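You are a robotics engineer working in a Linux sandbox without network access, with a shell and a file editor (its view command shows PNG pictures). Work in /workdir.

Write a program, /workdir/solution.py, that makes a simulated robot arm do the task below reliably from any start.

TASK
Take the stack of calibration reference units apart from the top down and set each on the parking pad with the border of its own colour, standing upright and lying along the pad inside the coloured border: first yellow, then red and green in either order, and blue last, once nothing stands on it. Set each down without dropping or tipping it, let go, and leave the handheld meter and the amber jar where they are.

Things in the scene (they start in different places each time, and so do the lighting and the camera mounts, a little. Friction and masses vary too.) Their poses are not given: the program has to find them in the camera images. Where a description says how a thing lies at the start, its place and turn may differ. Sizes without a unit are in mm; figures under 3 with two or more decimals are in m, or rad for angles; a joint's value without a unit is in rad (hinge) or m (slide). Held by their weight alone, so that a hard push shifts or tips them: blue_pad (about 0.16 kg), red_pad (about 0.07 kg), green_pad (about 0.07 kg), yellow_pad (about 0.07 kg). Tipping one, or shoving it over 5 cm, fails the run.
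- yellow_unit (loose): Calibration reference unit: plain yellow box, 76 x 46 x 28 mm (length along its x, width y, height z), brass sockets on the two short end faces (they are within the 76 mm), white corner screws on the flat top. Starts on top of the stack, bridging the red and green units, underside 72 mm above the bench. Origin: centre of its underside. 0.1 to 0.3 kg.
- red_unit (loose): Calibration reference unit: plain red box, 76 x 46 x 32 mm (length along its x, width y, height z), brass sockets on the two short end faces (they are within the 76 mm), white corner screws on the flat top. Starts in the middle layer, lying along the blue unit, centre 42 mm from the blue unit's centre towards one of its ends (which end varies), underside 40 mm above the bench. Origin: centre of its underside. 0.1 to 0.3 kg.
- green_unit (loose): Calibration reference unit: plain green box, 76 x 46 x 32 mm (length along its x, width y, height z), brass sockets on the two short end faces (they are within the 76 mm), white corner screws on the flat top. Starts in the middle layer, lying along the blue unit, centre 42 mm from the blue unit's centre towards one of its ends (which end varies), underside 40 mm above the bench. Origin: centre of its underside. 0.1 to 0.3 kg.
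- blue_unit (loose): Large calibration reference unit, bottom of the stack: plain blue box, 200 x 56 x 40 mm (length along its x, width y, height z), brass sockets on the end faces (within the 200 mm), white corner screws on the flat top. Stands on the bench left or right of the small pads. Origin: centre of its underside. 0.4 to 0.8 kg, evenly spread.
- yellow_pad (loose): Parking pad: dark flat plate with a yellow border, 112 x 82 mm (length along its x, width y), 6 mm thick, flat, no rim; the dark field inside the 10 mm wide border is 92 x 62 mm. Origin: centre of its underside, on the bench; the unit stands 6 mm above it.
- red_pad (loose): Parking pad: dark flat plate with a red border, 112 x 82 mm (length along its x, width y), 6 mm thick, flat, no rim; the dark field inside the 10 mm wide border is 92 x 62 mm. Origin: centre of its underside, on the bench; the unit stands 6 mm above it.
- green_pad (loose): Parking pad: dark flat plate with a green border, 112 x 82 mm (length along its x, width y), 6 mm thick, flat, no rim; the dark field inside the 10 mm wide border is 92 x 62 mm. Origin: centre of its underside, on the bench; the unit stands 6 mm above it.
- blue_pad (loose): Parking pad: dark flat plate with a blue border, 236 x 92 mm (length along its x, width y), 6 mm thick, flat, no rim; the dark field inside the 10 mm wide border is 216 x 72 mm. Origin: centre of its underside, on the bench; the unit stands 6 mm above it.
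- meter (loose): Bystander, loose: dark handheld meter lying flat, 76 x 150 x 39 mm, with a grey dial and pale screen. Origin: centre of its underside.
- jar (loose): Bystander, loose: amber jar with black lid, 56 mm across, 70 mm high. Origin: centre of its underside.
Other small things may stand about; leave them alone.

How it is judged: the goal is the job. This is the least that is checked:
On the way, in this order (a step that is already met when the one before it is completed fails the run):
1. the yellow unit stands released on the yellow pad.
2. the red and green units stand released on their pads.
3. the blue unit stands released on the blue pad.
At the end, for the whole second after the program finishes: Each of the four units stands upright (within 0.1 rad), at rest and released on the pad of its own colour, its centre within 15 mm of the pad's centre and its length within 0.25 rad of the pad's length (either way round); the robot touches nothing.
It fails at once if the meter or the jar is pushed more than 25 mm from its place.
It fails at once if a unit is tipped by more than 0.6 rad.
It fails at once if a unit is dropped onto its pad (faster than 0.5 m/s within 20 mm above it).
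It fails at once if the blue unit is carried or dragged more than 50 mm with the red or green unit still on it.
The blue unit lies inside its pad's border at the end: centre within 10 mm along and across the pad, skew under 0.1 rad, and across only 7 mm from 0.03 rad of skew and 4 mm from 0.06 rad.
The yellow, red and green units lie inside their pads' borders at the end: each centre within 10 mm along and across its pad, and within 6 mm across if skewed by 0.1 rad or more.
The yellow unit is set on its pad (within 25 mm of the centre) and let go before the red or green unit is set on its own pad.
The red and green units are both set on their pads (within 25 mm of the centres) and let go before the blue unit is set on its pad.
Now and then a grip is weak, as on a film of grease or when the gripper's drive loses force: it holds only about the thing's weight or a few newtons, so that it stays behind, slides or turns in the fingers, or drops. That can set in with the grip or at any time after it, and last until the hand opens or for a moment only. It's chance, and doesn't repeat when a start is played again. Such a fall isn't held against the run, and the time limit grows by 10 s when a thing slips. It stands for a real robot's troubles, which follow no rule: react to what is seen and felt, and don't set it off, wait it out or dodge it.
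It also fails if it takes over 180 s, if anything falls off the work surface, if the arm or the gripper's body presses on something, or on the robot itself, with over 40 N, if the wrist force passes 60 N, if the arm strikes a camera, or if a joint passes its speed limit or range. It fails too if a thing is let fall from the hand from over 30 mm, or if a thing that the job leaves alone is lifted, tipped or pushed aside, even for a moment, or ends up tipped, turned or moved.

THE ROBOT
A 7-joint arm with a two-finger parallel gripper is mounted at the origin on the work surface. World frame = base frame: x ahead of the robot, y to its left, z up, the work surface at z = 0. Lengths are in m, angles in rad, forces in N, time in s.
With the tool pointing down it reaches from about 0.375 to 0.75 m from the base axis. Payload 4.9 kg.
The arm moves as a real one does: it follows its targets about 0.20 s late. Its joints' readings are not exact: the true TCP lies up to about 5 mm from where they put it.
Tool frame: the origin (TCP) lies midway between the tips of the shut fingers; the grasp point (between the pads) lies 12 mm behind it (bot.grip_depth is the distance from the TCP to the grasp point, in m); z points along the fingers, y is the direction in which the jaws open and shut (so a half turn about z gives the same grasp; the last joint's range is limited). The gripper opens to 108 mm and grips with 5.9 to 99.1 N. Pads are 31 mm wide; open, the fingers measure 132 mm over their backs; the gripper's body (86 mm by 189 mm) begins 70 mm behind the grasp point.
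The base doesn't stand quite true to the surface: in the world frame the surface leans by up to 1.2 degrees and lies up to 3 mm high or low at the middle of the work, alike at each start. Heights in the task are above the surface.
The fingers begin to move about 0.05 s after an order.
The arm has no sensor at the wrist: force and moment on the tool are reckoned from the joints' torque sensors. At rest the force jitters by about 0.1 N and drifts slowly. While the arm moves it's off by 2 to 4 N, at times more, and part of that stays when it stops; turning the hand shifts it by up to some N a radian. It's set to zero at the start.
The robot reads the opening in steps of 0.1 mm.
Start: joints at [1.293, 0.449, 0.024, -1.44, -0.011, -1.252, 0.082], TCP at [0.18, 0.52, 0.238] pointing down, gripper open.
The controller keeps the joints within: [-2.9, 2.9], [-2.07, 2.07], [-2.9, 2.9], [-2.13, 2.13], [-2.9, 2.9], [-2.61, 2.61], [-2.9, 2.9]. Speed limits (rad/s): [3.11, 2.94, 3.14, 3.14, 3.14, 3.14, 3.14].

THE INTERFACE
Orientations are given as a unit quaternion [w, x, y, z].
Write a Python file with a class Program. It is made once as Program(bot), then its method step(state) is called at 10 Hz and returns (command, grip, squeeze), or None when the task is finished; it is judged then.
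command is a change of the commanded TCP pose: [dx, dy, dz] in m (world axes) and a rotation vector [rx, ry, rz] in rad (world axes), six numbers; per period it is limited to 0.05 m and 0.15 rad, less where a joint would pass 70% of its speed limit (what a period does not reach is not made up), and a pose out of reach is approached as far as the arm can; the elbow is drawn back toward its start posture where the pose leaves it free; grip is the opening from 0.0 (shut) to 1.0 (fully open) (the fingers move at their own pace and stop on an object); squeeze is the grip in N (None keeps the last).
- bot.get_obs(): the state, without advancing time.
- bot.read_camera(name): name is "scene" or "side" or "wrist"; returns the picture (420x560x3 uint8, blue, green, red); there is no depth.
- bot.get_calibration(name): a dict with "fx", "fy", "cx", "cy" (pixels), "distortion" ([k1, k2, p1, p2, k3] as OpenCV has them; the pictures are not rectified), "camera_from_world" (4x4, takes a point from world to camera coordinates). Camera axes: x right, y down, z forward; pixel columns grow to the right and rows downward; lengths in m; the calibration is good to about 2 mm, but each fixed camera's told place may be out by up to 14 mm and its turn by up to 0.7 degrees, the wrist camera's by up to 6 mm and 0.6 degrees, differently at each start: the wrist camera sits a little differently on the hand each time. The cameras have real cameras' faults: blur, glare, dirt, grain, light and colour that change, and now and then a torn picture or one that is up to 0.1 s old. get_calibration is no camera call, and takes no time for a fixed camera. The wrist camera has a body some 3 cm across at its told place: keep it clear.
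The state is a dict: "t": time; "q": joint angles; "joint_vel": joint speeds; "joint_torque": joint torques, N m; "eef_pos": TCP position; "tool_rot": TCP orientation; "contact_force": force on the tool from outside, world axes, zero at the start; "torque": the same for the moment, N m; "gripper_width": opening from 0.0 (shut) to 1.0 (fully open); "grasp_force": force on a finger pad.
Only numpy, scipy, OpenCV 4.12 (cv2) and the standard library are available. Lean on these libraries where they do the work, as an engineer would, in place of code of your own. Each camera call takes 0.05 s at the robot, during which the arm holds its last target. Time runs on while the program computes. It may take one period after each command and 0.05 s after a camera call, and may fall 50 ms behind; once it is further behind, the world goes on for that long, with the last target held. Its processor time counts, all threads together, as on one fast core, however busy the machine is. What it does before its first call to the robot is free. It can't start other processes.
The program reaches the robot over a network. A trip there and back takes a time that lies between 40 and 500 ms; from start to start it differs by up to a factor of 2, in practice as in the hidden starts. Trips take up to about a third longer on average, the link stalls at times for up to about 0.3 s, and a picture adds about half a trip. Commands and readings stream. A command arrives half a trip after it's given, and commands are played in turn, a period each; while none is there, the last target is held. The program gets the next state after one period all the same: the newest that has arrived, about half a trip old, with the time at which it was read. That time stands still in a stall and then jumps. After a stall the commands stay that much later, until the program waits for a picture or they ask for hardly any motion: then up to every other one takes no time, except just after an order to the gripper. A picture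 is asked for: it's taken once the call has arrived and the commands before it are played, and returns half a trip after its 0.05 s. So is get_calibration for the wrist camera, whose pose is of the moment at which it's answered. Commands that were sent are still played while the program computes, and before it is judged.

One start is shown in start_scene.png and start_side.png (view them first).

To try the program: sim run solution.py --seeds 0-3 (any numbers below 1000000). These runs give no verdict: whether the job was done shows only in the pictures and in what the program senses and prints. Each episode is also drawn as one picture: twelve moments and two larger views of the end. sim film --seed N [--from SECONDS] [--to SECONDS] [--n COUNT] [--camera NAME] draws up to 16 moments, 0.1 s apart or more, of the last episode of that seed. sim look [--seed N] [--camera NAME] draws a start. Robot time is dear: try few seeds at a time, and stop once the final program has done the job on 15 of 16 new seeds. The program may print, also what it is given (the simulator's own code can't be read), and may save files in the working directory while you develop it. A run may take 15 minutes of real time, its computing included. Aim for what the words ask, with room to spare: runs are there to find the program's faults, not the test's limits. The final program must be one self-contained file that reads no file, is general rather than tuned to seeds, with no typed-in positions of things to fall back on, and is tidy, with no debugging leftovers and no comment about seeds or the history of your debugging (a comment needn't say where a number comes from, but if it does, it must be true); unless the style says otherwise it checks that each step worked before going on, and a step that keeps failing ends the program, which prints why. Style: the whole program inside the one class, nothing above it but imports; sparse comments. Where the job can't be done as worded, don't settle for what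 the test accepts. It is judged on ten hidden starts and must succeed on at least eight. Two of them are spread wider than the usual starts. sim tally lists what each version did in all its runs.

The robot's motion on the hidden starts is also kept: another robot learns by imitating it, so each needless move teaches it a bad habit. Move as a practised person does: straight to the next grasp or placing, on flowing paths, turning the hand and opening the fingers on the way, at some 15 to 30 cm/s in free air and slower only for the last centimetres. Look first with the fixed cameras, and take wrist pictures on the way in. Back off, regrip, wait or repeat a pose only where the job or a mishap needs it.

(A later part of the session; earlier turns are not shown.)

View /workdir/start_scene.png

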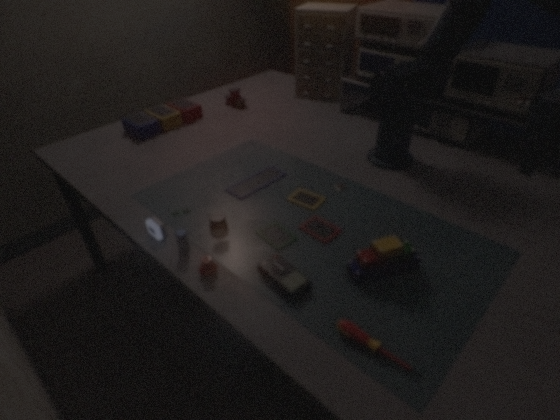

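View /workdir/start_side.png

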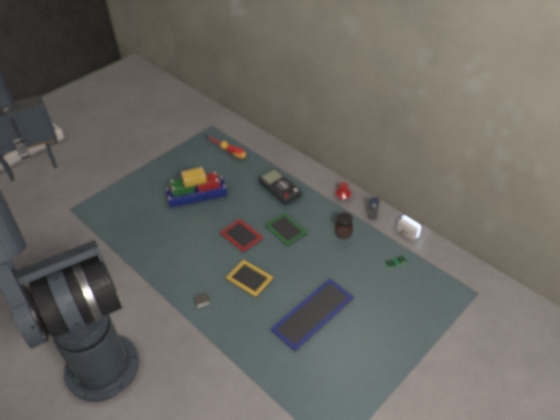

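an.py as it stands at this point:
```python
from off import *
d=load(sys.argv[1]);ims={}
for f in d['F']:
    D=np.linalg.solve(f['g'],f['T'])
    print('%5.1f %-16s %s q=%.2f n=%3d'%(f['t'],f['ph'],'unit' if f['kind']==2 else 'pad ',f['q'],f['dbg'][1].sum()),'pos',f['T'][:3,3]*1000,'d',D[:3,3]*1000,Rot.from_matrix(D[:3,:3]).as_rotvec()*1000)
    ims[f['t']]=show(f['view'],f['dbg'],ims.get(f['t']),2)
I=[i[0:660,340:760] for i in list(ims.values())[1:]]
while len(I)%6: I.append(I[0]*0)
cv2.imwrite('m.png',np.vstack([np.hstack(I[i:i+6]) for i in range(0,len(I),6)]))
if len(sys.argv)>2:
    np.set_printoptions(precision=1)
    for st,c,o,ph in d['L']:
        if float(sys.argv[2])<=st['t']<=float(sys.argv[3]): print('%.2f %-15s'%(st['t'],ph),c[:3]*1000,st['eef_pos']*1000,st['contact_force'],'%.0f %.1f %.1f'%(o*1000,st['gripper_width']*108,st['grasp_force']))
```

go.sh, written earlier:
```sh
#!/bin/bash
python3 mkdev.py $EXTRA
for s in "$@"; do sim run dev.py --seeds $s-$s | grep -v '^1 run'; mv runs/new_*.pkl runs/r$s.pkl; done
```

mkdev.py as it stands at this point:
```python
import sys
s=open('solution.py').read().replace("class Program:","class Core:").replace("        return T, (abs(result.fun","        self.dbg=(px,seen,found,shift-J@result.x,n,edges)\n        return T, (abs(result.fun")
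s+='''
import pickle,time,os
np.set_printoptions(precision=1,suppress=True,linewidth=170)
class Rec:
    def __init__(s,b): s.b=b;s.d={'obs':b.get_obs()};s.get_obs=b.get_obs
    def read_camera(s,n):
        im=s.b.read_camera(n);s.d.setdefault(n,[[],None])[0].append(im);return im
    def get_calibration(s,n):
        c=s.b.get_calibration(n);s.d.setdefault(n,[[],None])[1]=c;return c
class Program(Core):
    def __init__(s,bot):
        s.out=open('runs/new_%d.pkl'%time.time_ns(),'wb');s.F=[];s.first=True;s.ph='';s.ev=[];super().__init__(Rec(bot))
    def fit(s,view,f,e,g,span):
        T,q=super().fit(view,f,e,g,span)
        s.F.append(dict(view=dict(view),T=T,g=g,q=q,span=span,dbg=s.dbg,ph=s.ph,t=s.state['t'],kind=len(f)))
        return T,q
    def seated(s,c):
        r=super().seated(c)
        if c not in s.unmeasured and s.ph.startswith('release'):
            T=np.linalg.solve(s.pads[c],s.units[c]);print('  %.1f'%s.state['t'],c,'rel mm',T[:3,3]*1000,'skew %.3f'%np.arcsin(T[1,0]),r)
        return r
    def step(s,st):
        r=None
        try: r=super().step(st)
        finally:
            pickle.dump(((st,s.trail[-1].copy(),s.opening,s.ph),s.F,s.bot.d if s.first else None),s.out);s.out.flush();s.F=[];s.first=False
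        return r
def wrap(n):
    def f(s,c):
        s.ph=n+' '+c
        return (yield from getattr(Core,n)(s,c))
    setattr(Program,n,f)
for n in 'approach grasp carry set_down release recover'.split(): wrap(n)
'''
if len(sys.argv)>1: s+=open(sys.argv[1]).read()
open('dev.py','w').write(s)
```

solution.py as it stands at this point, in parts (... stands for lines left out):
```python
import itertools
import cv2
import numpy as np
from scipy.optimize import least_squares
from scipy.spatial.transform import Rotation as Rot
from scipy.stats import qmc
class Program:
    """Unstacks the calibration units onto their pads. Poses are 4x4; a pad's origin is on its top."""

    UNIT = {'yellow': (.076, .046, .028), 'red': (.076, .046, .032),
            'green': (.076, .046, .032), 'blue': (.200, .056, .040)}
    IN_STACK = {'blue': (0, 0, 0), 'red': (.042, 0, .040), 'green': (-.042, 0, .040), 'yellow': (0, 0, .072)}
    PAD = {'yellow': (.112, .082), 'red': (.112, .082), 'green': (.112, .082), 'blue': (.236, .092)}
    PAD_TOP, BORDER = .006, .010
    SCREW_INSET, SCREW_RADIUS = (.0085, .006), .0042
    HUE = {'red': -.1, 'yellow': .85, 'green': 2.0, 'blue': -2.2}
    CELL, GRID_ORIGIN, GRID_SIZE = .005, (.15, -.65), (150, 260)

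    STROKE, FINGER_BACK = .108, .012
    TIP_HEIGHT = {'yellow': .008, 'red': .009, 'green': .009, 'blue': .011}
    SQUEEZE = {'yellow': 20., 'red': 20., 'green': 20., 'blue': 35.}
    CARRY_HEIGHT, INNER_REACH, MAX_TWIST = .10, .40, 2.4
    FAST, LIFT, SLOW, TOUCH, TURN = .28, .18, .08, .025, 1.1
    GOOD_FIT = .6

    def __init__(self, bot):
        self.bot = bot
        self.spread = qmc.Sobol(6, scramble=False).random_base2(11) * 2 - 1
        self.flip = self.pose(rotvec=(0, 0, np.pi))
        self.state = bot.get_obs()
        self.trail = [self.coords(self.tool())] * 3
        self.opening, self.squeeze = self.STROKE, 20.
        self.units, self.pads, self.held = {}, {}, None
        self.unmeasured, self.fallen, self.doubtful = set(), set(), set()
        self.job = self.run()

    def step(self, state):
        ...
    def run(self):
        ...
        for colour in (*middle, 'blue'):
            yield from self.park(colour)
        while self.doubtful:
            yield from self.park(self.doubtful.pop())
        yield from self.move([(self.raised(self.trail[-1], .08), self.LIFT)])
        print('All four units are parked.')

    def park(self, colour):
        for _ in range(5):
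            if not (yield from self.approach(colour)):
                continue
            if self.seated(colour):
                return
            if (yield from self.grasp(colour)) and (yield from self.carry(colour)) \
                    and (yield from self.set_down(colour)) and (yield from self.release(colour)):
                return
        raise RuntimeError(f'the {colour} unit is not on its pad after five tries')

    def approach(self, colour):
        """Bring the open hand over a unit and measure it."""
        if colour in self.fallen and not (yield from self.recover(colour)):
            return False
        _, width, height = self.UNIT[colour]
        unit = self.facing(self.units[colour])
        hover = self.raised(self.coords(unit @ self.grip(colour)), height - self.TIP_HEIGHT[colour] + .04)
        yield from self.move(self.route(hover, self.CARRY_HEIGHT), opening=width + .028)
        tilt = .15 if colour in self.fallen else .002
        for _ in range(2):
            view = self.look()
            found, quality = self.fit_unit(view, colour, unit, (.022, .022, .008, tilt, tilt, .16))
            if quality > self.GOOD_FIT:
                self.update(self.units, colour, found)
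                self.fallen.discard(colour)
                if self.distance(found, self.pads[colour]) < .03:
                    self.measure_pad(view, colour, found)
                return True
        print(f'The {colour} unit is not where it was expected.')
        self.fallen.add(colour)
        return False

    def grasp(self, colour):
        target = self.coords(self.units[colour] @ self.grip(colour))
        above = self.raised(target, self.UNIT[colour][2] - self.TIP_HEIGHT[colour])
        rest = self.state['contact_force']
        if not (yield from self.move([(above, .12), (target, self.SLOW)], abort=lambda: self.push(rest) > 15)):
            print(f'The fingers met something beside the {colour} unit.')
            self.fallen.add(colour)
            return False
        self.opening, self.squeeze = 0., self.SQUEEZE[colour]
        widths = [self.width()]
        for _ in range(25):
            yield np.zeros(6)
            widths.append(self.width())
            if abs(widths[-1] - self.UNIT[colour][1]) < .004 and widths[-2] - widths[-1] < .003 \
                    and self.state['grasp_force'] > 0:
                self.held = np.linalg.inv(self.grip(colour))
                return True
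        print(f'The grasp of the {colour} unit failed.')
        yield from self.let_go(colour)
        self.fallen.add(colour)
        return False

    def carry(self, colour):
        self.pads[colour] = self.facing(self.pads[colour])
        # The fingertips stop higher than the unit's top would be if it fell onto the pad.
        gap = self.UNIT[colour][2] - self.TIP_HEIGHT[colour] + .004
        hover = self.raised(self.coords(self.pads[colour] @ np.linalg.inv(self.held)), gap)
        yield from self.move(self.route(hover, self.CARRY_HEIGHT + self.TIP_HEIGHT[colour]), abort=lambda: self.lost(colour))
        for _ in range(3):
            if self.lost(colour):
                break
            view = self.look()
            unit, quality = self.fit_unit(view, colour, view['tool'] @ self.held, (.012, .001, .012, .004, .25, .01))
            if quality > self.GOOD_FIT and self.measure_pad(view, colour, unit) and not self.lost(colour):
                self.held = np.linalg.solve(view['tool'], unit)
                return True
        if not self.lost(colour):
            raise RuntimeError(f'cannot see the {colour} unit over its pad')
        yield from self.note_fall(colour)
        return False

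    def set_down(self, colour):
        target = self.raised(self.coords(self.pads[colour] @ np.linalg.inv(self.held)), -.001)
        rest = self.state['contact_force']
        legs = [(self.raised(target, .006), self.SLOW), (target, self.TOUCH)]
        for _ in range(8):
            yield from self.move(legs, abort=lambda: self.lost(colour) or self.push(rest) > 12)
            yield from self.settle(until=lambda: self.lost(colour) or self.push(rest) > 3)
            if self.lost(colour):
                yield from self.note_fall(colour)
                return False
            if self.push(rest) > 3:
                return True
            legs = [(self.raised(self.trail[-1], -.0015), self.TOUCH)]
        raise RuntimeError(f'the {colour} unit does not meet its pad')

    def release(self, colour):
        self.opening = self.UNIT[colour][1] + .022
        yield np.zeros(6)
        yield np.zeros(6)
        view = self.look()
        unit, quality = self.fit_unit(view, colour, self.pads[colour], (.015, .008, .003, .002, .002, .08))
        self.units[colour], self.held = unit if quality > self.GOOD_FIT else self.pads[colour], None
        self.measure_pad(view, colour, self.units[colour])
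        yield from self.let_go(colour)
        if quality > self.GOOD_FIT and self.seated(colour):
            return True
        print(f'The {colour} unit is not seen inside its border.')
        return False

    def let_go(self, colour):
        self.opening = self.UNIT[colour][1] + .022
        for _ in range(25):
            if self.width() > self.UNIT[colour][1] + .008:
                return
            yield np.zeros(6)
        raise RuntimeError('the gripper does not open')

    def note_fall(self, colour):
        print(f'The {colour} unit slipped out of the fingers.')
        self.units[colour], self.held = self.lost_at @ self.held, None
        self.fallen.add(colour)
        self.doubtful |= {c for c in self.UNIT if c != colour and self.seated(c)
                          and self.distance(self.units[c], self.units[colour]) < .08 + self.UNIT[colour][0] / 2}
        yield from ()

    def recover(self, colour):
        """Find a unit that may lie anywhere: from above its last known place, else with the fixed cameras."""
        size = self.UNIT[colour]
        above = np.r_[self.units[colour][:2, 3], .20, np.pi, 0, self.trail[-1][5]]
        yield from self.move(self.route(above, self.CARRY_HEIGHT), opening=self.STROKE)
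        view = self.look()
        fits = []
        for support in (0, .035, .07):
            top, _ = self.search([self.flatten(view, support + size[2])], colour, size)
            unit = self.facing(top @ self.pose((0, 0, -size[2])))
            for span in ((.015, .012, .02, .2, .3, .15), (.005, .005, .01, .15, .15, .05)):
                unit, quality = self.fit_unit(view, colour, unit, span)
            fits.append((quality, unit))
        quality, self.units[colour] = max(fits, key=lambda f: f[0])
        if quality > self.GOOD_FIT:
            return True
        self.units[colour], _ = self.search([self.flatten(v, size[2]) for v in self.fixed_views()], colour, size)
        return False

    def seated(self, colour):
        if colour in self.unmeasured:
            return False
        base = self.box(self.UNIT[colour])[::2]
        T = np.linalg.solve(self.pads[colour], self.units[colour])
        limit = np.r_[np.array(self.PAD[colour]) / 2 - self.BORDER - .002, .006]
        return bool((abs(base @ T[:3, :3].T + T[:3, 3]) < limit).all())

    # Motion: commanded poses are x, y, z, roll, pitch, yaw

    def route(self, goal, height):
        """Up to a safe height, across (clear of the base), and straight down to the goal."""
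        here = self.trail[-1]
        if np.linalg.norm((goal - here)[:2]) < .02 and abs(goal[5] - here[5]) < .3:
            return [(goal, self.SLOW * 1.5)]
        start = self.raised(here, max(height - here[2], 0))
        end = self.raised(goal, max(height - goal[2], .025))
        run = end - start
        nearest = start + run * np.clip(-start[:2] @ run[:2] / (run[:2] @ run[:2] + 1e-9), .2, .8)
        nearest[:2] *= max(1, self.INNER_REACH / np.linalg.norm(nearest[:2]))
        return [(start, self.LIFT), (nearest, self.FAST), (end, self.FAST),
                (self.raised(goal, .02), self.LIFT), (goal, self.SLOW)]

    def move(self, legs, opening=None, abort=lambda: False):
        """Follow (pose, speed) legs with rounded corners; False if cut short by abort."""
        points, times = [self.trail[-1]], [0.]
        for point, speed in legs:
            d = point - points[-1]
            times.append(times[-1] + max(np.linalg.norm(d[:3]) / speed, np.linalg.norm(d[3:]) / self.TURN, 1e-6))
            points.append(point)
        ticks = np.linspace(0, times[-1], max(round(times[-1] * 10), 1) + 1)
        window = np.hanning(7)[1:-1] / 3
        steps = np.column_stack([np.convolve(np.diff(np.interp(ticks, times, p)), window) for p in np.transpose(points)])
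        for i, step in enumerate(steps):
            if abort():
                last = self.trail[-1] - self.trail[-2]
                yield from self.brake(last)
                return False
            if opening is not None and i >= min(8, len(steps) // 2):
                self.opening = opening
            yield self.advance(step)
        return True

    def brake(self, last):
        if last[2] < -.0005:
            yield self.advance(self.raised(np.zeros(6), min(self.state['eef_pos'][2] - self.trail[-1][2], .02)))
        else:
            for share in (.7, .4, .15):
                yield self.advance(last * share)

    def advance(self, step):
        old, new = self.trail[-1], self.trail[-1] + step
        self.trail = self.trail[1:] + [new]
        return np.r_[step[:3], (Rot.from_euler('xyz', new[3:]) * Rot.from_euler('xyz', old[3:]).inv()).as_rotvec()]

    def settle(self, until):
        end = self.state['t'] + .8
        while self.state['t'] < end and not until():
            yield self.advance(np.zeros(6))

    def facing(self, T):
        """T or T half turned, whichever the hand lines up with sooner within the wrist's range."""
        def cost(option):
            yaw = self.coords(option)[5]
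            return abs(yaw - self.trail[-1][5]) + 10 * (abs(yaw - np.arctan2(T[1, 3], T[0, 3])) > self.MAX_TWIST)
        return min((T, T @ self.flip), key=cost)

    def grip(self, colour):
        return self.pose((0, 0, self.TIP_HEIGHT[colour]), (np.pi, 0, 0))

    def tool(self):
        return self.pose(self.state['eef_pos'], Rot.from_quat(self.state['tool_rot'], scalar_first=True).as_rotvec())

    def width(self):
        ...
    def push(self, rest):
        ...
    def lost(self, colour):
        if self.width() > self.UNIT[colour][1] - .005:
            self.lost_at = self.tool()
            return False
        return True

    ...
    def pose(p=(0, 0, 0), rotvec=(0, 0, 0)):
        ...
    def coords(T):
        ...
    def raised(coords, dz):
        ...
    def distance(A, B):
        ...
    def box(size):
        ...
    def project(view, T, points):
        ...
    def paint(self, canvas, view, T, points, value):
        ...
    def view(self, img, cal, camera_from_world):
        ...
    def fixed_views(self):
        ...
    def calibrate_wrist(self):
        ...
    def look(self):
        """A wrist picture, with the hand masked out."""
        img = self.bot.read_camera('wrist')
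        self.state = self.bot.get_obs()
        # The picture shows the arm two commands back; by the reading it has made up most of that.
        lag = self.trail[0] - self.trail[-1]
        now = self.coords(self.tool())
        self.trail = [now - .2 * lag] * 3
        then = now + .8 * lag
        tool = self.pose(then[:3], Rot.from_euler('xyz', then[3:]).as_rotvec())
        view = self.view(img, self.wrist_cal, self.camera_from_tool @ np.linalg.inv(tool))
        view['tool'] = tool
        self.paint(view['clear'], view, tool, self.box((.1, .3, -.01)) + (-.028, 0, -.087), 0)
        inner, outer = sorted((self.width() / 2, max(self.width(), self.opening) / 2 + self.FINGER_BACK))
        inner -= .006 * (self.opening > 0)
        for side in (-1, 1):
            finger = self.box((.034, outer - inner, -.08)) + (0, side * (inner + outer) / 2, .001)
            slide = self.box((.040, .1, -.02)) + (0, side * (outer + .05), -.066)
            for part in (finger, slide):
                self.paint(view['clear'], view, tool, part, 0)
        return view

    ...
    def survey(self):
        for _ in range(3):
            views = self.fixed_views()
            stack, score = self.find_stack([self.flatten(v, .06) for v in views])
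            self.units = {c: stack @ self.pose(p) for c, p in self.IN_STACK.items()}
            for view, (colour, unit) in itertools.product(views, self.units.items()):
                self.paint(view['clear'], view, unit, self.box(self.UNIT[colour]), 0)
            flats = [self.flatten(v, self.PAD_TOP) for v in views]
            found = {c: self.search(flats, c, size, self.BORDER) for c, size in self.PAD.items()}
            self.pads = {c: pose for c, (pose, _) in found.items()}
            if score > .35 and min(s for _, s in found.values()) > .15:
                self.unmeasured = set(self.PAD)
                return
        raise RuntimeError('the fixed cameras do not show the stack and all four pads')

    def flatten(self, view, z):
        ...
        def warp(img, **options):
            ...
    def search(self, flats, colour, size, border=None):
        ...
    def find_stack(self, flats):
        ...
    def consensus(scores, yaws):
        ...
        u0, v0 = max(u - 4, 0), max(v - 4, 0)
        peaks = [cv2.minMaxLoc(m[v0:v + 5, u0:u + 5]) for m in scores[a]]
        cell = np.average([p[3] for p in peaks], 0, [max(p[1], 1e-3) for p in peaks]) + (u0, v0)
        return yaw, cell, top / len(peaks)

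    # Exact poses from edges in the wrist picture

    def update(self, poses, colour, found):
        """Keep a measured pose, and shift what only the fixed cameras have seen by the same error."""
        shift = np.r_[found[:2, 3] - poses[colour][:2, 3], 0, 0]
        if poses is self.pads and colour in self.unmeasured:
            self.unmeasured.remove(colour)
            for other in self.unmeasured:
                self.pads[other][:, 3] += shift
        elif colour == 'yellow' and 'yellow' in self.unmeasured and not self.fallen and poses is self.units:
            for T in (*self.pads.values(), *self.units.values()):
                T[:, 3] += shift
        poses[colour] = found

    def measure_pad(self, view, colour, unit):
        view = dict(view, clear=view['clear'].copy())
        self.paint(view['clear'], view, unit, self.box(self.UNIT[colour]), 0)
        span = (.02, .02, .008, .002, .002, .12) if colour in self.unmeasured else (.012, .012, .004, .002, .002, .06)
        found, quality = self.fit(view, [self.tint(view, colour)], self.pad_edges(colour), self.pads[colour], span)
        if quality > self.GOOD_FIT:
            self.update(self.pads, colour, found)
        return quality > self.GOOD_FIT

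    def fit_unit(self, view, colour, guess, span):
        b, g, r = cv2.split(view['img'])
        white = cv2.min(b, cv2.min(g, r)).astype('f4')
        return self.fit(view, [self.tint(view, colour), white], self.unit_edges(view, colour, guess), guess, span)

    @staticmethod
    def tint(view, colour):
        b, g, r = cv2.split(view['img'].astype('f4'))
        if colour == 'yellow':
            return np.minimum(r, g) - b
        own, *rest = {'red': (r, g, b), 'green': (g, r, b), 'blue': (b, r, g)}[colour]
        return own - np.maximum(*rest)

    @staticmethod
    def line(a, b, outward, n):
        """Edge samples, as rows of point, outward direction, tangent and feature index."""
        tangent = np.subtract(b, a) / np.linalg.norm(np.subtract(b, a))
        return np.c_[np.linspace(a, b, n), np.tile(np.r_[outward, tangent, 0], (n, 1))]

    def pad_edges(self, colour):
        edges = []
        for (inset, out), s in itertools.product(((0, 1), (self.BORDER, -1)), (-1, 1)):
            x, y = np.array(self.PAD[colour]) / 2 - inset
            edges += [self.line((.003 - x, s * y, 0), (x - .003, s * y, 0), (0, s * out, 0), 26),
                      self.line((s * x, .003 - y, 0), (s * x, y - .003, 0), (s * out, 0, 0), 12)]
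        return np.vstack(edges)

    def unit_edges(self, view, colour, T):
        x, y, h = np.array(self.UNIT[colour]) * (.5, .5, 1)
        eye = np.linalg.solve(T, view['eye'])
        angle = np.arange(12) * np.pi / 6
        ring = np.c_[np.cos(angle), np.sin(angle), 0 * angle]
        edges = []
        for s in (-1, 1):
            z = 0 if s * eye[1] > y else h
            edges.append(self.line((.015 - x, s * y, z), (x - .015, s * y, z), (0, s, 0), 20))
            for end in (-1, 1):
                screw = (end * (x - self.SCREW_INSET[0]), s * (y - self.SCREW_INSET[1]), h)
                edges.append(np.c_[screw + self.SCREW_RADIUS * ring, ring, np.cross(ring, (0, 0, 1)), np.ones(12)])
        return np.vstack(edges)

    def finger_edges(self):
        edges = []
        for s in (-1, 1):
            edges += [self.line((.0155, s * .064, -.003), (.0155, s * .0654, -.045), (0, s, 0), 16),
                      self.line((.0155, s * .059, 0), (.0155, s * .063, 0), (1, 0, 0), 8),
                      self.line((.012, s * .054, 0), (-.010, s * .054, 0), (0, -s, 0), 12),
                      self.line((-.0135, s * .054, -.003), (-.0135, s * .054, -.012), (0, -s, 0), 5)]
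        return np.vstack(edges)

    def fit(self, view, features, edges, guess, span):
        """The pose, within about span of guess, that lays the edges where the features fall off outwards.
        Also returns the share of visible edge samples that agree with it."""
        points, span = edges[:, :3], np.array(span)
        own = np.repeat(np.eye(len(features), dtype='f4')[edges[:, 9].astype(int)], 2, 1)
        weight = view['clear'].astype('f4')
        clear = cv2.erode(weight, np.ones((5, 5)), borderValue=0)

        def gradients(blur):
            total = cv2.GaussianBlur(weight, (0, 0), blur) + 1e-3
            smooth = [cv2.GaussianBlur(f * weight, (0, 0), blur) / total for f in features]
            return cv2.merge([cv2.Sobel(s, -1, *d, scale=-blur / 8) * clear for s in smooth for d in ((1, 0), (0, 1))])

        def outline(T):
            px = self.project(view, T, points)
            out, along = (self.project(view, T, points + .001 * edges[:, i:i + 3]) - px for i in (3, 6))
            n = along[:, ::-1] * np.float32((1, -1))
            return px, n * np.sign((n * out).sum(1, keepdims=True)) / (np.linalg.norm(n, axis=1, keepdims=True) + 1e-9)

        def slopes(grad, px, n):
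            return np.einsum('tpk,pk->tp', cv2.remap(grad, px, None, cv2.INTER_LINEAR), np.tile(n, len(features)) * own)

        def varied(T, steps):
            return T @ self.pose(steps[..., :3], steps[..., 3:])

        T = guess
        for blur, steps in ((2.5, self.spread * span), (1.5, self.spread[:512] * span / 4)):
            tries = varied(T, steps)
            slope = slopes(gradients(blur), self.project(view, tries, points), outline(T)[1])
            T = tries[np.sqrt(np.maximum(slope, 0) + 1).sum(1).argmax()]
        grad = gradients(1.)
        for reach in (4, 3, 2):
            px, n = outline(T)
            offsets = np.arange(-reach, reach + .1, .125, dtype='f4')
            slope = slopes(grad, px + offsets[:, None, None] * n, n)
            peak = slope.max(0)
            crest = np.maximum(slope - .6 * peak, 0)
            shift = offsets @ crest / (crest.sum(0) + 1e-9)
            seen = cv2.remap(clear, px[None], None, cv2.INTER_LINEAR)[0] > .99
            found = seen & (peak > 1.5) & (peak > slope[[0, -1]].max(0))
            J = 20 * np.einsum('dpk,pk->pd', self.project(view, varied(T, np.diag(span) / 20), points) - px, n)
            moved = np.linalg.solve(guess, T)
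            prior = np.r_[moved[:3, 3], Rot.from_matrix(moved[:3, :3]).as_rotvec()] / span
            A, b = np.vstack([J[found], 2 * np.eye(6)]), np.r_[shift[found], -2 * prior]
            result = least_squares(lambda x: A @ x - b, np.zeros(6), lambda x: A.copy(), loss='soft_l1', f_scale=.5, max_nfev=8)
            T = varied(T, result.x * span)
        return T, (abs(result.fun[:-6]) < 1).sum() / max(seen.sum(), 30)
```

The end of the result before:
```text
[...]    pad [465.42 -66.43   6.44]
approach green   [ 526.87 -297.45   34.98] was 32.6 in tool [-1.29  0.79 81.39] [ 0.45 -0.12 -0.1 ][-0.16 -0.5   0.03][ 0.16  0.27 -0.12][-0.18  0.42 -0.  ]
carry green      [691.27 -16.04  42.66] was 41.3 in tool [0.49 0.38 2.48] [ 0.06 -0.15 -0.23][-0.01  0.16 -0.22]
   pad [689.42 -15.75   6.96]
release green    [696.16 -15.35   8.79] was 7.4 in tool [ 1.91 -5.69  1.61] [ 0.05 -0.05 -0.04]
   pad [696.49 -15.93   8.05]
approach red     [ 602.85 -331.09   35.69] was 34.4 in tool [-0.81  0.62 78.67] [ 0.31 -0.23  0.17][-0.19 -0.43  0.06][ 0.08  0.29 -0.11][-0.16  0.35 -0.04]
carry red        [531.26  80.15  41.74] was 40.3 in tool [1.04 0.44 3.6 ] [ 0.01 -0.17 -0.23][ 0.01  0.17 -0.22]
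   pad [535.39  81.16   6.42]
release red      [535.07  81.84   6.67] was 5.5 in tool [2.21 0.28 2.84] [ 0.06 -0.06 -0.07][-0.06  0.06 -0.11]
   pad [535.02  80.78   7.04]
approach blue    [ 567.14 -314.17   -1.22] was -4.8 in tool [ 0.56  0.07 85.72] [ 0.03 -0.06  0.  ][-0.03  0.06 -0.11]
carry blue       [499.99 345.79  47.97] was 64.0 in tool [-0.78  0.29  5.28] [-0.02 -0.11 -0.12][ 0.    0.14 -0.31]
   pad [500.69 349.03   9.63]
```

```bash
cd /workdir; python3 - <<'E'
s=open('solution.py').read()
def rep(a,b):
    global s
    assert s.count(a)==1,a
    s=s.replace(a,b)
def between(a,b,new):
    global s
    i=s.index(a);j=s.index(b,i);s=s[:i]+new+s[j:]
rep("SCREW_INSET, SCREW_RADIUS = (.0085, .006), .0042","SCREW_INSET, SCREW_RADIUS, EDGE_INSET = (.009, .006), .0041, .0003")
between("    STROKE, FINGER_BACK","    CARRY_HEIGHT","""    STROKE, FINGER_BACK, JAW_PLAY, TIP_HEIGHT = .108, .012, .022, .011
    SQUEEZE = {'yellow': 14., 'red': 14., 'green': 14., 'blue': 22.}
""")
rep("        self.state = bot.get_obs()\n","        self.grip = self.pose((0, 0, self.TIP_HEIGHT), (np.pi, 0, 0))\n        self.state = bot.get_obs()\n")
rep("self.STROKE, 20.\n        self.units, self.pads, self.held = {}, {}, None\n        self.unmeasured, self.fallen, self.doubtful = set(), set(), set()",
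"self.STROKE, None\n        self.units, self.pads, self.last_held = {}, {}, None\n        self.rough_pads, self.fallen, self.doubtful = set(self.PAD), set(), set()\n        self.aligned = False")
between("    def park(","    # Motion:",'''    def park(self, colour):
        for _ in range(6):
            if not (yield from self.approach(colour)):
                continue
            if self.seated(colour):
                return
            if not (yield from self.grasp(colour)):
                continue
            if not ((yield from self.carry(colour)) and (yield from self.set_down(colour))):
                self.note_fall(colour)
            elif (yield from self.release(colour)):
                return
        raise RuntimeError(f'the {colour} unit is not on its pad after six tries')

    def approach(self, colour):
        """Bring the open hand over a unit and measure it."""
        if colour in self.fallen and not (yield from self.recover(colour)):
            return False
        _, width, height = self.UNIT[colour]
        unit = self.facing(self.units[colour])
        hover = self.raised(self.coords(unit @ self.grip), height - self.TIP_HEIGHT + .04)
        yield from self.move(self.route(hover, self.CARRY_HEIGHT), opening=width + self.JAW_PLAY)
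        tilt = .15 if colour in self.fallen else .002
        for _ in range(2):
            view = self.look()
            found, quality = self.fit_unit(view, colour, unit, (.022, .022, .008, tilt, tilt, .16))
            if quality > self.GOOD_FIT:
                if not self.aligned:
                    self.align([*self.units.values(), *self.pads.values()], unit, found)
                self.units[colour] = found
                self.fallen.discard(colour)
                if self.distance(found, self.pads[colour]) < .02:
                    self.measure_pad(view, colour, found)
                return True
        print(f'The {colour} unit is not where it was expected.')
        self.fallen.add(colour)
        return False

    def grasp(self, colour):
        _, width, height = self.UNIT[colour]
        target = self.coords(self.units[colour] @ self.grip)
        above = self.coords(self.units[colour] @ self.pose((0, 0, height + .008 - self.TIP_HEIGHT)) @ self.grip)
        rest = self.state['contact_force']
        if not (yield from self.move([(above, .12), (target, self.SLOW)], abort=lambda: self.push(rest) > 15)):
            print(f'The fingers met something beside the {colour} unit.')
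            self.fallen.add(colour)
            return False
        self.opening, self.squeeze = 0., self.SQUEEZE[colour]

        def gripped():
            return abs(self.width() - width) < .003 and self.state['grasp_force'] > 0

        if (yield from self.wait(gripped, 2.)):
            self.last_held = self.units[colour]
            return True
        print(f'The grasp of the {colour} unit failed.')
        yield from self.let_go(colour)
        self.fallen.add(colour)
        return False

    def carry(self, colour):
        self.pads[colour] = self.facing(self.pads[colour])
        # The fingertips stop higher than the unit's top would be if it fell onto the pad.
        hover = self.raised(self.coords(self.pads[colour] @ self.grip), self.UNIT[colour][2] - self.TIP_HEIGHT + .006)
        return (yield from self.move(self.route(hover, self.CARRY_HEIGHT + self.TIP_HEIGHT), abort=lambda: self.lost(colour)))

    def set_down(self, colour):
        for _ in range(2):
            view = self.look()
            if self.lost(colour):
                return False
            expected = view['tool'] @ np.linalg.inv(self.grip)
            unit, quality = self.fit_unit(view, colour, expected, (.012, .001, .014, .002, .002, .01), sides=False)
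            seen = quality > self.GOOD_FIT
            if self.measure_pad(view, colour, unit if seen else expected) and seen:
                break
        shift = np.linalg.solve(expected, unit)[:3, 3] if seen else np.array((0, 0, -.02))
        # A unit that slid or swung in the fingers is lowered by feel, back to the depth it was gripped at.
        slid = abs(shift[2]) > .004
        if slid:
            print(f'The {colour} unit has shifted in the fingers.')
        seat = self.coords(self.pads[colour] @ self.pose(-shift * (1, 1, not slid)) @ self.grip)
        legs = [(self.raised(seat, .005 + min(abs(shift[2]), .015) * slid), self.SLOW), (self.raised(seat, -.001), self.TOUCH)]
        floor = self.pads[colour][2, 3] + .006
        rest = self.state['contact_force']
        while True:
            yield from self.move(legs, abort=lambda: self.lost(colour) or self.push(rest) > 15, recoil=lambda: self.lost(colour))
            yield from self.wait(lambda: self.lost(colour) or self.push(rest) > 4 + 8 * slid, .7)
            if self.lost(colour):
                return False
            if self.push(rest) > 4 or self.trail[-1][2] < floor:
                return True
            legs = [(self.raised(self.trail[-1], -.002), self.TOUCH)]

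    def release(self, colour):
        """Open, and check with a picture taken meanwhile that the unit lies inside the border."""
        self.opening = self.UNIT[colour][1] + self.JAW_PLAY
        for _ in range(2):
            yield self.advance(np.zeros(6))
        view = self.look()
        unit, quality = self.fit_unit(view, colour, self.pads[colour], (.015, .008, .003, .002, .002, .08), sides=False)
        seen = quality > self.GOOD_FIT
        self.units[colour] = unit if seen else self.pads[colour].copy()
        seen = self.measure_pad(view, colour, self.units[colour]) and seen
        yield from self.let_go(colour)
        if seen and self.seated(colour):
            return True
        print(f'The {colour} unit is not seen inside its border.')
        return False

    def let_go(self, colour):
        self.opening = self.UNIT[colour][1] + self.JAW_PLAY
        if not (yield from self.wait(lambda: self.width() > self.UNIT[colour][1] + .008, 2.5)):
            raise RuntimeError('the gripper does not open')

    def note_fall(self, colour):
        print(f'The {colour} unit slipped out of the fingers.')
        if np.linalg.norm((self.last_held - self.units[colour])[:3, 3]) > .045 or self.distance(self.last_held, self.units[colour]) > .012:
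            self.units[colour] = self.last_held
            self.fallen.add(colour)
        self.doubtful |= {c for c in self.UNIT if c != colour and self.seated(c)
                          and self.distance(self.units[c], self.units[colour]) < .08 + self.UNIT[colour][0] / 2}

    def recover(self, colour):
        """Find a unit that may lie anywhere: from above its last known place, else with the fixed cameras."""
        size = self.UNIT[colour]
        above = np.r_[self.units[colour][:2, 3], .20, np.pi, 0, self.trail[-1][5]]
        yield from self.move(self.route(above, self.CARRY_HEIGHT), opening=self.STROKE)
        view = self.look()
        fits = []
        for support in (0, .035, .07):
            top, _ = self.search([self.flatten(view, support + size[2])], colour, size)
            unit = self.facing(top @ self.pose((0, 0, -size[2])))
            for span in ((.015, .012, .02, .2, .3, .15), (.005, .005, .01, .15, .15, .05)):
                unit, quality = self.fit_unit(view, colour, unit, span)
            fits.append((quality, unit))
        quality, self.units[colour] = max(fits, key=lambda f: f[0])
        if quality > self.GOOD_FIT:
            return True
        self.units[colour], _ = self.search([self.flatten(v, size[2]) for v in self.fixed_views()], colour, size)
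        return False

    def seated(self, colour):
        if colour in self.rough_pads:
            return False
        base = self.box(self.UNIT[colour])[::2]
        T = np.linalg.solve(self.pads[colour], self.units[colour])
        limit = np.r_[np.array(self.PAD[colour]) / 2 - self.BORDER - .002, .006]
        return bool((abs(base @ T[:3, :3].T + T[:3, 3]) < limit).all())

''')
rep("(self.raised(goal, .02), self.LIFT), (goal, self.SLOW)]","(self.raised(goal, .012), self.LIFT), (goal, self.SLOW * .7)]")
rep("abort=lambda: False):","abort=lambda: False, recoil=lambda: True):")
rep("""                last = self.trail[-1] - self.trail[-2]
                yield from self.brake(last)
""","""                yield from self.brake(recoil())
""")
between("    def brake(","    def advance",'''    def brake(self, recoil):
        """Run out a level move; stop a descent at once, and on recoil take back what is still under way."""
        last = self.trail[-1] - self.trail[-2]
        if last[2] > -.0005 or self.trail[-1][2] > self.CARRY_HEIGHT:
            for share in (.7, .4, .15):
                yield self.advance(last * share * (1, 1, last[2] > 0, 1, 1, 1))
        elif recoil:
            yield self.advance(self.raised(np.zeros(6), min(self.state['eef_pos'][2] - self.trail[-1][2], .02)))

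''')
between("    def settle(","    def facing",'''    def wait(self, until, seconds):
        end = self.state['t'] + seconds
        while not until():
            if self.state['t'] > end:
                return False
            yield self.advance(np.zeros(6))
        return True

''')
between("    def grip(self","    def tool(","")
rep("self.lost_at = self.tool()","self.last_held = self.tool() @ np.linalg.inv(self.grip)")
rep("""        inner, outer = sorted((self.width() / 2, max(self.width(), self.opening) / 2 + self.FINGER_BACK))
        inner -= .006 * (self.opening > 0)
""","""        inner, outer = self.width() / 2 - .004 * (self.opening > 0), max(self.width(), self.opening) / 2 + self.FINGER_BACK
""")
rep("                self.unmeasured = set(self.PAD)\n","")
between("    def update(","    def measure_pad",'''    def align(self, poses, expected, found):
        """Shift what only the fixed cameras have seen by the error they made on something else."""
        error = found[:2, 3] - expected[:2, 3]
        for T in poses:
            T[:2, 3] += error
        self.aligned = True

''')
rep("in self.unmeasured else","in self.rough_pads else")
rep("            self.update(self.pads, colour, found)\n","""            if colour in self.rough_pads:
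                self.rough_pads.remove(colour)
                self.align([self.pads[c] for c in self.rough_pads], self.pads[colour], found)
            self.pads[colour] = found
""")
rep("guess, span):\n        b, g, r","guess, span, sides=True):\n        b, g, r")
rep("        return self.fit(view, [self.tint(view, colour), white], self.unit_edges(view, colour, guess), guess, span)",
"""        if not sides:
            return self.fit(view, [white], self.screw_edges(colour), guess, span)
        edges = np.vstack([self.screw_edges(colour), self.side_edges(view, colour, guess)])
        return self.fit(view, [white, self.tint(view, colour)], edges, guess, span)""")
rep("def line(a, b, outward, n):","def line(a, b, outward, n, feature=0):");rep("tangent, 0]","tangent, feature]")
between("    def unit_edges","    def finger_edges",'''    def side_edges(self, view, colour, T):
        x, y, h = np.array(self.UNIT[colour]) * (.5, .5, 1) - (.015, self.EDGE_INSET, 0)
        eye = np.linalg.solve(T, view['eye'])
        heights = {s: 0 if s * eye[1] > y else h for s in (-1, 1)}
        return np.vstack([self.line((-x, s * y, z), (x, s * y, z), (0, s, 0), 20, 1) for s, z in heights.items()])

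    def screw_edges(self, colour):
        screws = self.box(np.subtract(self.UNIT[colour], (*2 * np.array(self.SCREW_INSET), 0)))[1::2]
        angle = np.arange(12) * np.pi / 6
        ring = np.c_[np.cos(angle), np.sin(angle), 0 * angle]
        return np.vstack([np.c_[p + self.SCREW_RADIUS * ring, ring, np.cross(ring, (0, 0, 1)), 0 * angle] for p in screws])

''')
rep("max(seen.sum(), 30)","max(seen.sum(), 22)")
open('solution.py','w').write(s)
s=open('mkdev.py').read().replace("s.unmeasured","s.rough_pads").replace("kind=len(f)","kind=2 if len(e) in (48,88) else 1");open('mkdev.py','w').write(s)
E
cat >> an.py <<'E'
L=d['L']
for k,g in __import__('itertools').groupby(L,key=lambda l:l[3]):
    g=list(g)
    if len(sys.argv)==2 and k.split()[0] in('release','set_down'): print('%s %.1f+%.1f Fz %.1f..%.1f'%(k,g[0][0]['t'],g[-1][0]['t']-g[0][0]['t'],g[0][0]['contact_force'][2],max(l[0]['contact_force'][2] for l in g)),end=' | ')
E
./go.sh 5 7; python3 an.py 5; echo; python3 an.py 7
```

View /workdir/m.png

```text
seed 5: ran (48.88 s, 0.48 s of it while the program computed)
  peaks (forces smoothed over 0.04 s; joint_speed as a share of its limit): {'wrist_N': 28.39, 'joint_speed': 0.43}
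  printed:
      12.5 yellow rel mm [ 0.9  0.  -0.6] skew -0.003 True
      21.6 green rel mm [0.8 1.2 0. ] skew 0.001 True
      31.2 red rel mm [ 0.6  0.7 -0.3] skew 0.000 True
    The blue unit slipped out of the fingers.
      46.5 blue rel mm [-0.1  1.3  0.8] skew -0.005 True
    All four units are parked.
seed 5 drawn, picture: /workdir/pics/film_18_5.png
seed 7: ran (37.91 s, 0.55 s of it while the program computed)
  peaks (forces smoothed over 0.04 s; joint_speed as a share of its limit): {'wrist_N': 29.36, 'joint_speed': 0.32}
  printed:
      10.8 yellow rel mm [-0.1 -0.1 -0.1] skew -0.006 True
      18.6 red rel mm [-0.  -0.4  0.4] skew -0.003 True
      26.2 green rel mm [ 0.7 -0.6  0.5] skew -0.001 True
      35.6 blue rel mm [-0.1  0.5  0.8] skew -0.004 True
    All four units are parked.
seed 7 drawn, picture: /workdir/pics/film_19_7.png
  0.0                  pad  q=0.95 n= 82 pos [3.41 1.71 0.77] d [3.41 1.71 0.77] [ 0.04 -0.02  0.34]
  6.5 approach yellow  unit q=0.99 n= 88 pos [ 567.13 -314.42   71.3 ] d [-0.   0.  -0.7] [  0.     0.02 -18.85]
 10.7 set_down yellow  unit q=1.00 n= 24 pos [463.41 -59.32  32.43] d [-1.28 -0.41  0.59] [ 0.02 -0.   -1.3 ]
 10.7 set_down yellow  pad  q=1.00 n= 59 pos [465.58 -66.05   5.46] d [ 6.47  1.74 -0.54] [-0.    0.01 -8.79]
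 12.5 release yellow   unit q=1.00 n= 24 pos [465.24 -66.93   5.52] d [ 0.89 -0.33  0.06] [-0.   -0.   -2.26]
 12.5 release yellow   pad  q=1.00 n= 58 pos [465.2  -66.06   6.12] d [ 0.02 -0.38  0.66] [-0.   -0.01  0.56]
 15.2 approach green   unit q=1.00 n= 88 pos [ 527.2  -297.41   35.74] d [-1.39 -0.83 -4.26] [  0.01   0.04 -24.94]
 19.7 set_down green   unit q=1.00 n= 22 pos [691.68 -15.47  38.97] d [-0.33 -0.37  3.39] [ 0.03 -0.   -0.04]
 19.7 set_down green   pad  q=1.00 n= 59 pos [689.59 -15.7    6.83] d [-0.14 -2.1   0.83] [ -0.    -0.   -13.02]
 21.6 release green    unit q=1.00 n= 24 pos [690.14 -16.52   7.73] d [0.88 0.45 0.89] [-0.  -0.  -0.1]
 21.6 release green    pad  q=1.00 n= 53 pos [688.9  -15.84   7.7 ] d [ 0.07 -0.7   0.87] [ 0.   -0.   -1.15]
 24.3 approach red     unit q=1.00 n= 85 pos [ 603.15 -331.32   37.09] d [-2.22 -0.67 -2.91] [  0.01   0.03 -23.66]
 29.3 set_down red     unit q=1.00 n= 24 pos [531.48  80.49  38.37] d [ 0.8  -0.41  3.15] [ 0.02 -0.   -0.7 ]
 29.3 set_down red     pad  q=1.00 n= 53 pos [535.47  81.2    6.41] d [0.49 3.68 0.41] [ 0.    0.   -6.58]
 31.2 release red      unit q=1.00 n= 24 pos [535.68  80.4    6.65] d [0.8  0.17 0.24] [-0.   0.  -1.4]
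 31.2 release red      pad  q=1.00 n= 57 pos [534.99  81.01   6.99] d [ 0.16 -0.49  0.58] [-0.   0.  -1.8]
 34.2 approach blue    unit q=0.98 n= 52 pos [ 568.   -314.05   -2.64] d [ 0.65  0.7  -2.64] [ -0.    -0.05 -21.42]
 38.6 approach blue    unit q=1.00 n= 52 pos [ 567.65 -315.62   -1.68] d [ 0.36 -1.56  0.96] [ 0.   -0.06 -2.36]
 44.5 set_down blue    unit q=1.00 n= 24 pos [498.93 345.86  45.83] d [-1.79 -0.33  2.38] [ 0.03 -0.01 -4.22]
 44.5 set_down blue    pad  q=1.00 n= 36 pos [500.88 349.01   8.54] d [-0.44  2.54  2.54] [ 0.   -0.03  3.96]
 46.5 release blue     unit q=1.00 n= 24 pos [500.69 349.22   8.61] d [-0.26  0.14  0.06] [-0.   -0.01 -5.11]
 46.5 release blue     pad  q=1.00 n= 45 pos [500.35 347.98   7.79] d [-0.17 -1.15 -0.75] [ 0.   -0.02 -0.55]
set_down yellow 10.2+1.6 Fz -1.0..-0.7 | release yellow 11.8+0.1 Fz 4.9..16.6 | set_down green 19.3+1.6 Fz -0.6..0.0 | release green 20.9+0.1 Fz 18.9..25.2 | set_down red 28.8+1.6 Fz -2.2..1.1 | release red 30.5+0.1 Fz 5.5..19.1 | set_down blue 44.1+1.7 Fz -5.7..-2.3 | release blue 45.8+1.5 Fz 12.1..19.1 | 
  0.0                  pad  q=0.94 n= 82 pos [-1.44 -1.24 -3.24] d [-1.44 -1.24 -3.24] [ 0.02 -0.07 -9.5 ]
  5.2 approach yellow  unit q=0.98 n= 66 pos [ 574.4  -158.08   72.51] d [ 0.   -0.    0.51] [  0.     0.02 -38.36]
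  9.1 set_down yellow  unit q=0.96 n= 24 pos [443.38  60.24  32.43] d [ 1.32 -0.17  1.28] [ 0.    0.01 -2.  ]
  9.1 set_down yellow  pad  q=0.97 n= 61 pos [442.28  60.05   7.37] d [-0.02  0.79  1.37] [-0.01 -0.   -9.43]
 10.8 release yellow   unit q=0.96 n= 24 pos [442.08  60.33   7.26] d [ 0.25  0.24 -0.11] [-0.    0.01 -7.6 ]
 10.8 release yellow   pad  q=0.98 n= 62 pos [442.    60.41   7.34] d [ 0.31  0.34 -0.03] [-0.   -0.01 -1.29]
 13.4 approach red     unit q=1.00 n= 88 pos [ 589.18 -116.57   40.53] d [2.07 0.05 0.53] [ -0.01   0.03 -18.05]
 16.9 set_down red     unit q=1.00 n= 24 pos [ 472.6  -114.44   36.92] d [ 1.49 -0.19  1.84] [ 0.01  0.01 -1.56]
 16.9 set_down red     pad  q=1.00 n= 52 pos [ 470.57 -119.08    5.12] d [-4.34  1.07 -0.88] [-0.   -0.   -0.93]
 18.6 release red      unit q=1.00 n= 24 pos [ 470.17 -118.83    6.17] d [0.19 0.43 1.05] [-0.    0.   -5.58]
 18.6 release red      pad  q=1.00 n= 60 pos [ 469.79 -118.72    5.73] d [0.25 0.82 0.61] [-0.01  0.   -2.5 ]
 20.6 approach green   unit q=1.00 n= 88 pos [ 561.16 -196.51   38.13] d [ 1.36 -0.46 -1.87] [-0.    0.04 24.67]
 24.6 set_down green   unit q=1.00 n= 24 pos [571.11  36.4   38.33] d [ 1.67 -0.16  3.  ] [ 0.    0.01 -1.88]
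 24.6 set_down green   pad  q=1.00 n= 62 pos [570.92  35.98   6.8 ] d [ 0.05 -0.43  0.8 ] [ 0.  -0.  -6.1]
 26.2 release green    unit q=1.00 n= 24 pos [570.31  36.21   7.55] d [0.24 0.61 0.75] [-0.    0.   -5.35]
 26.2 release green    pad  q=1.00 n= 58 pos [569.76  35.47   7.  ] d [-0.47  1.18  0.2 ] [-0.01  0.   -4.17]
 28.5 approach blue    unit q=1.00 n= 54 pos [ 574.95 -155.99   -2.17] d [ 2.15  0.18 -2.17] [-0.   -0.03 -0.13]
 33.8 set_down blue    unit q=1.00 n= 24 pos [562.01 327.11  46.5 ] d [ 1.72 -0.22  2.78] [ 0.02 -0.   -1.63]
 33.8 set_down blue    pad  q=1.00 n= 36 pos [562.64 329.89   8.46] d [2.57 1.13 2.46] [-0.    0.   11.94]
 35.6 release blue     unit q=1.00 n= 24 pos [562.22 329.74   9.5 ] d [-0.45 -0.05  1.04] [-0.   -0.03 -1.51]
 35.6 release blue     pad  q=1.00 n= 45 pos [562.46 329.3    8.68] d [-0.3  -0.54  0.22] [-0.   -0.04  2.47]
set_down yellow 8.7+1.4 Fz -2.3..0.4 | release yellow 10.2+0.1 Fz 16.6..16.6 | set_down red 16.6+1.4 Fz -2.5..-0.9 | release red 18.1+0.1 Fz 28.0..29.7 | set_down green 24.3+1.3 Fz -1.0..1.4 | release green 25.7+0.1 Fz 24.8..28.5 | set_down blue 33.4+1.5 Fz -6.2..-5.3 | release blue 35.0+1.4 Fz 7.1..7.6 |
```

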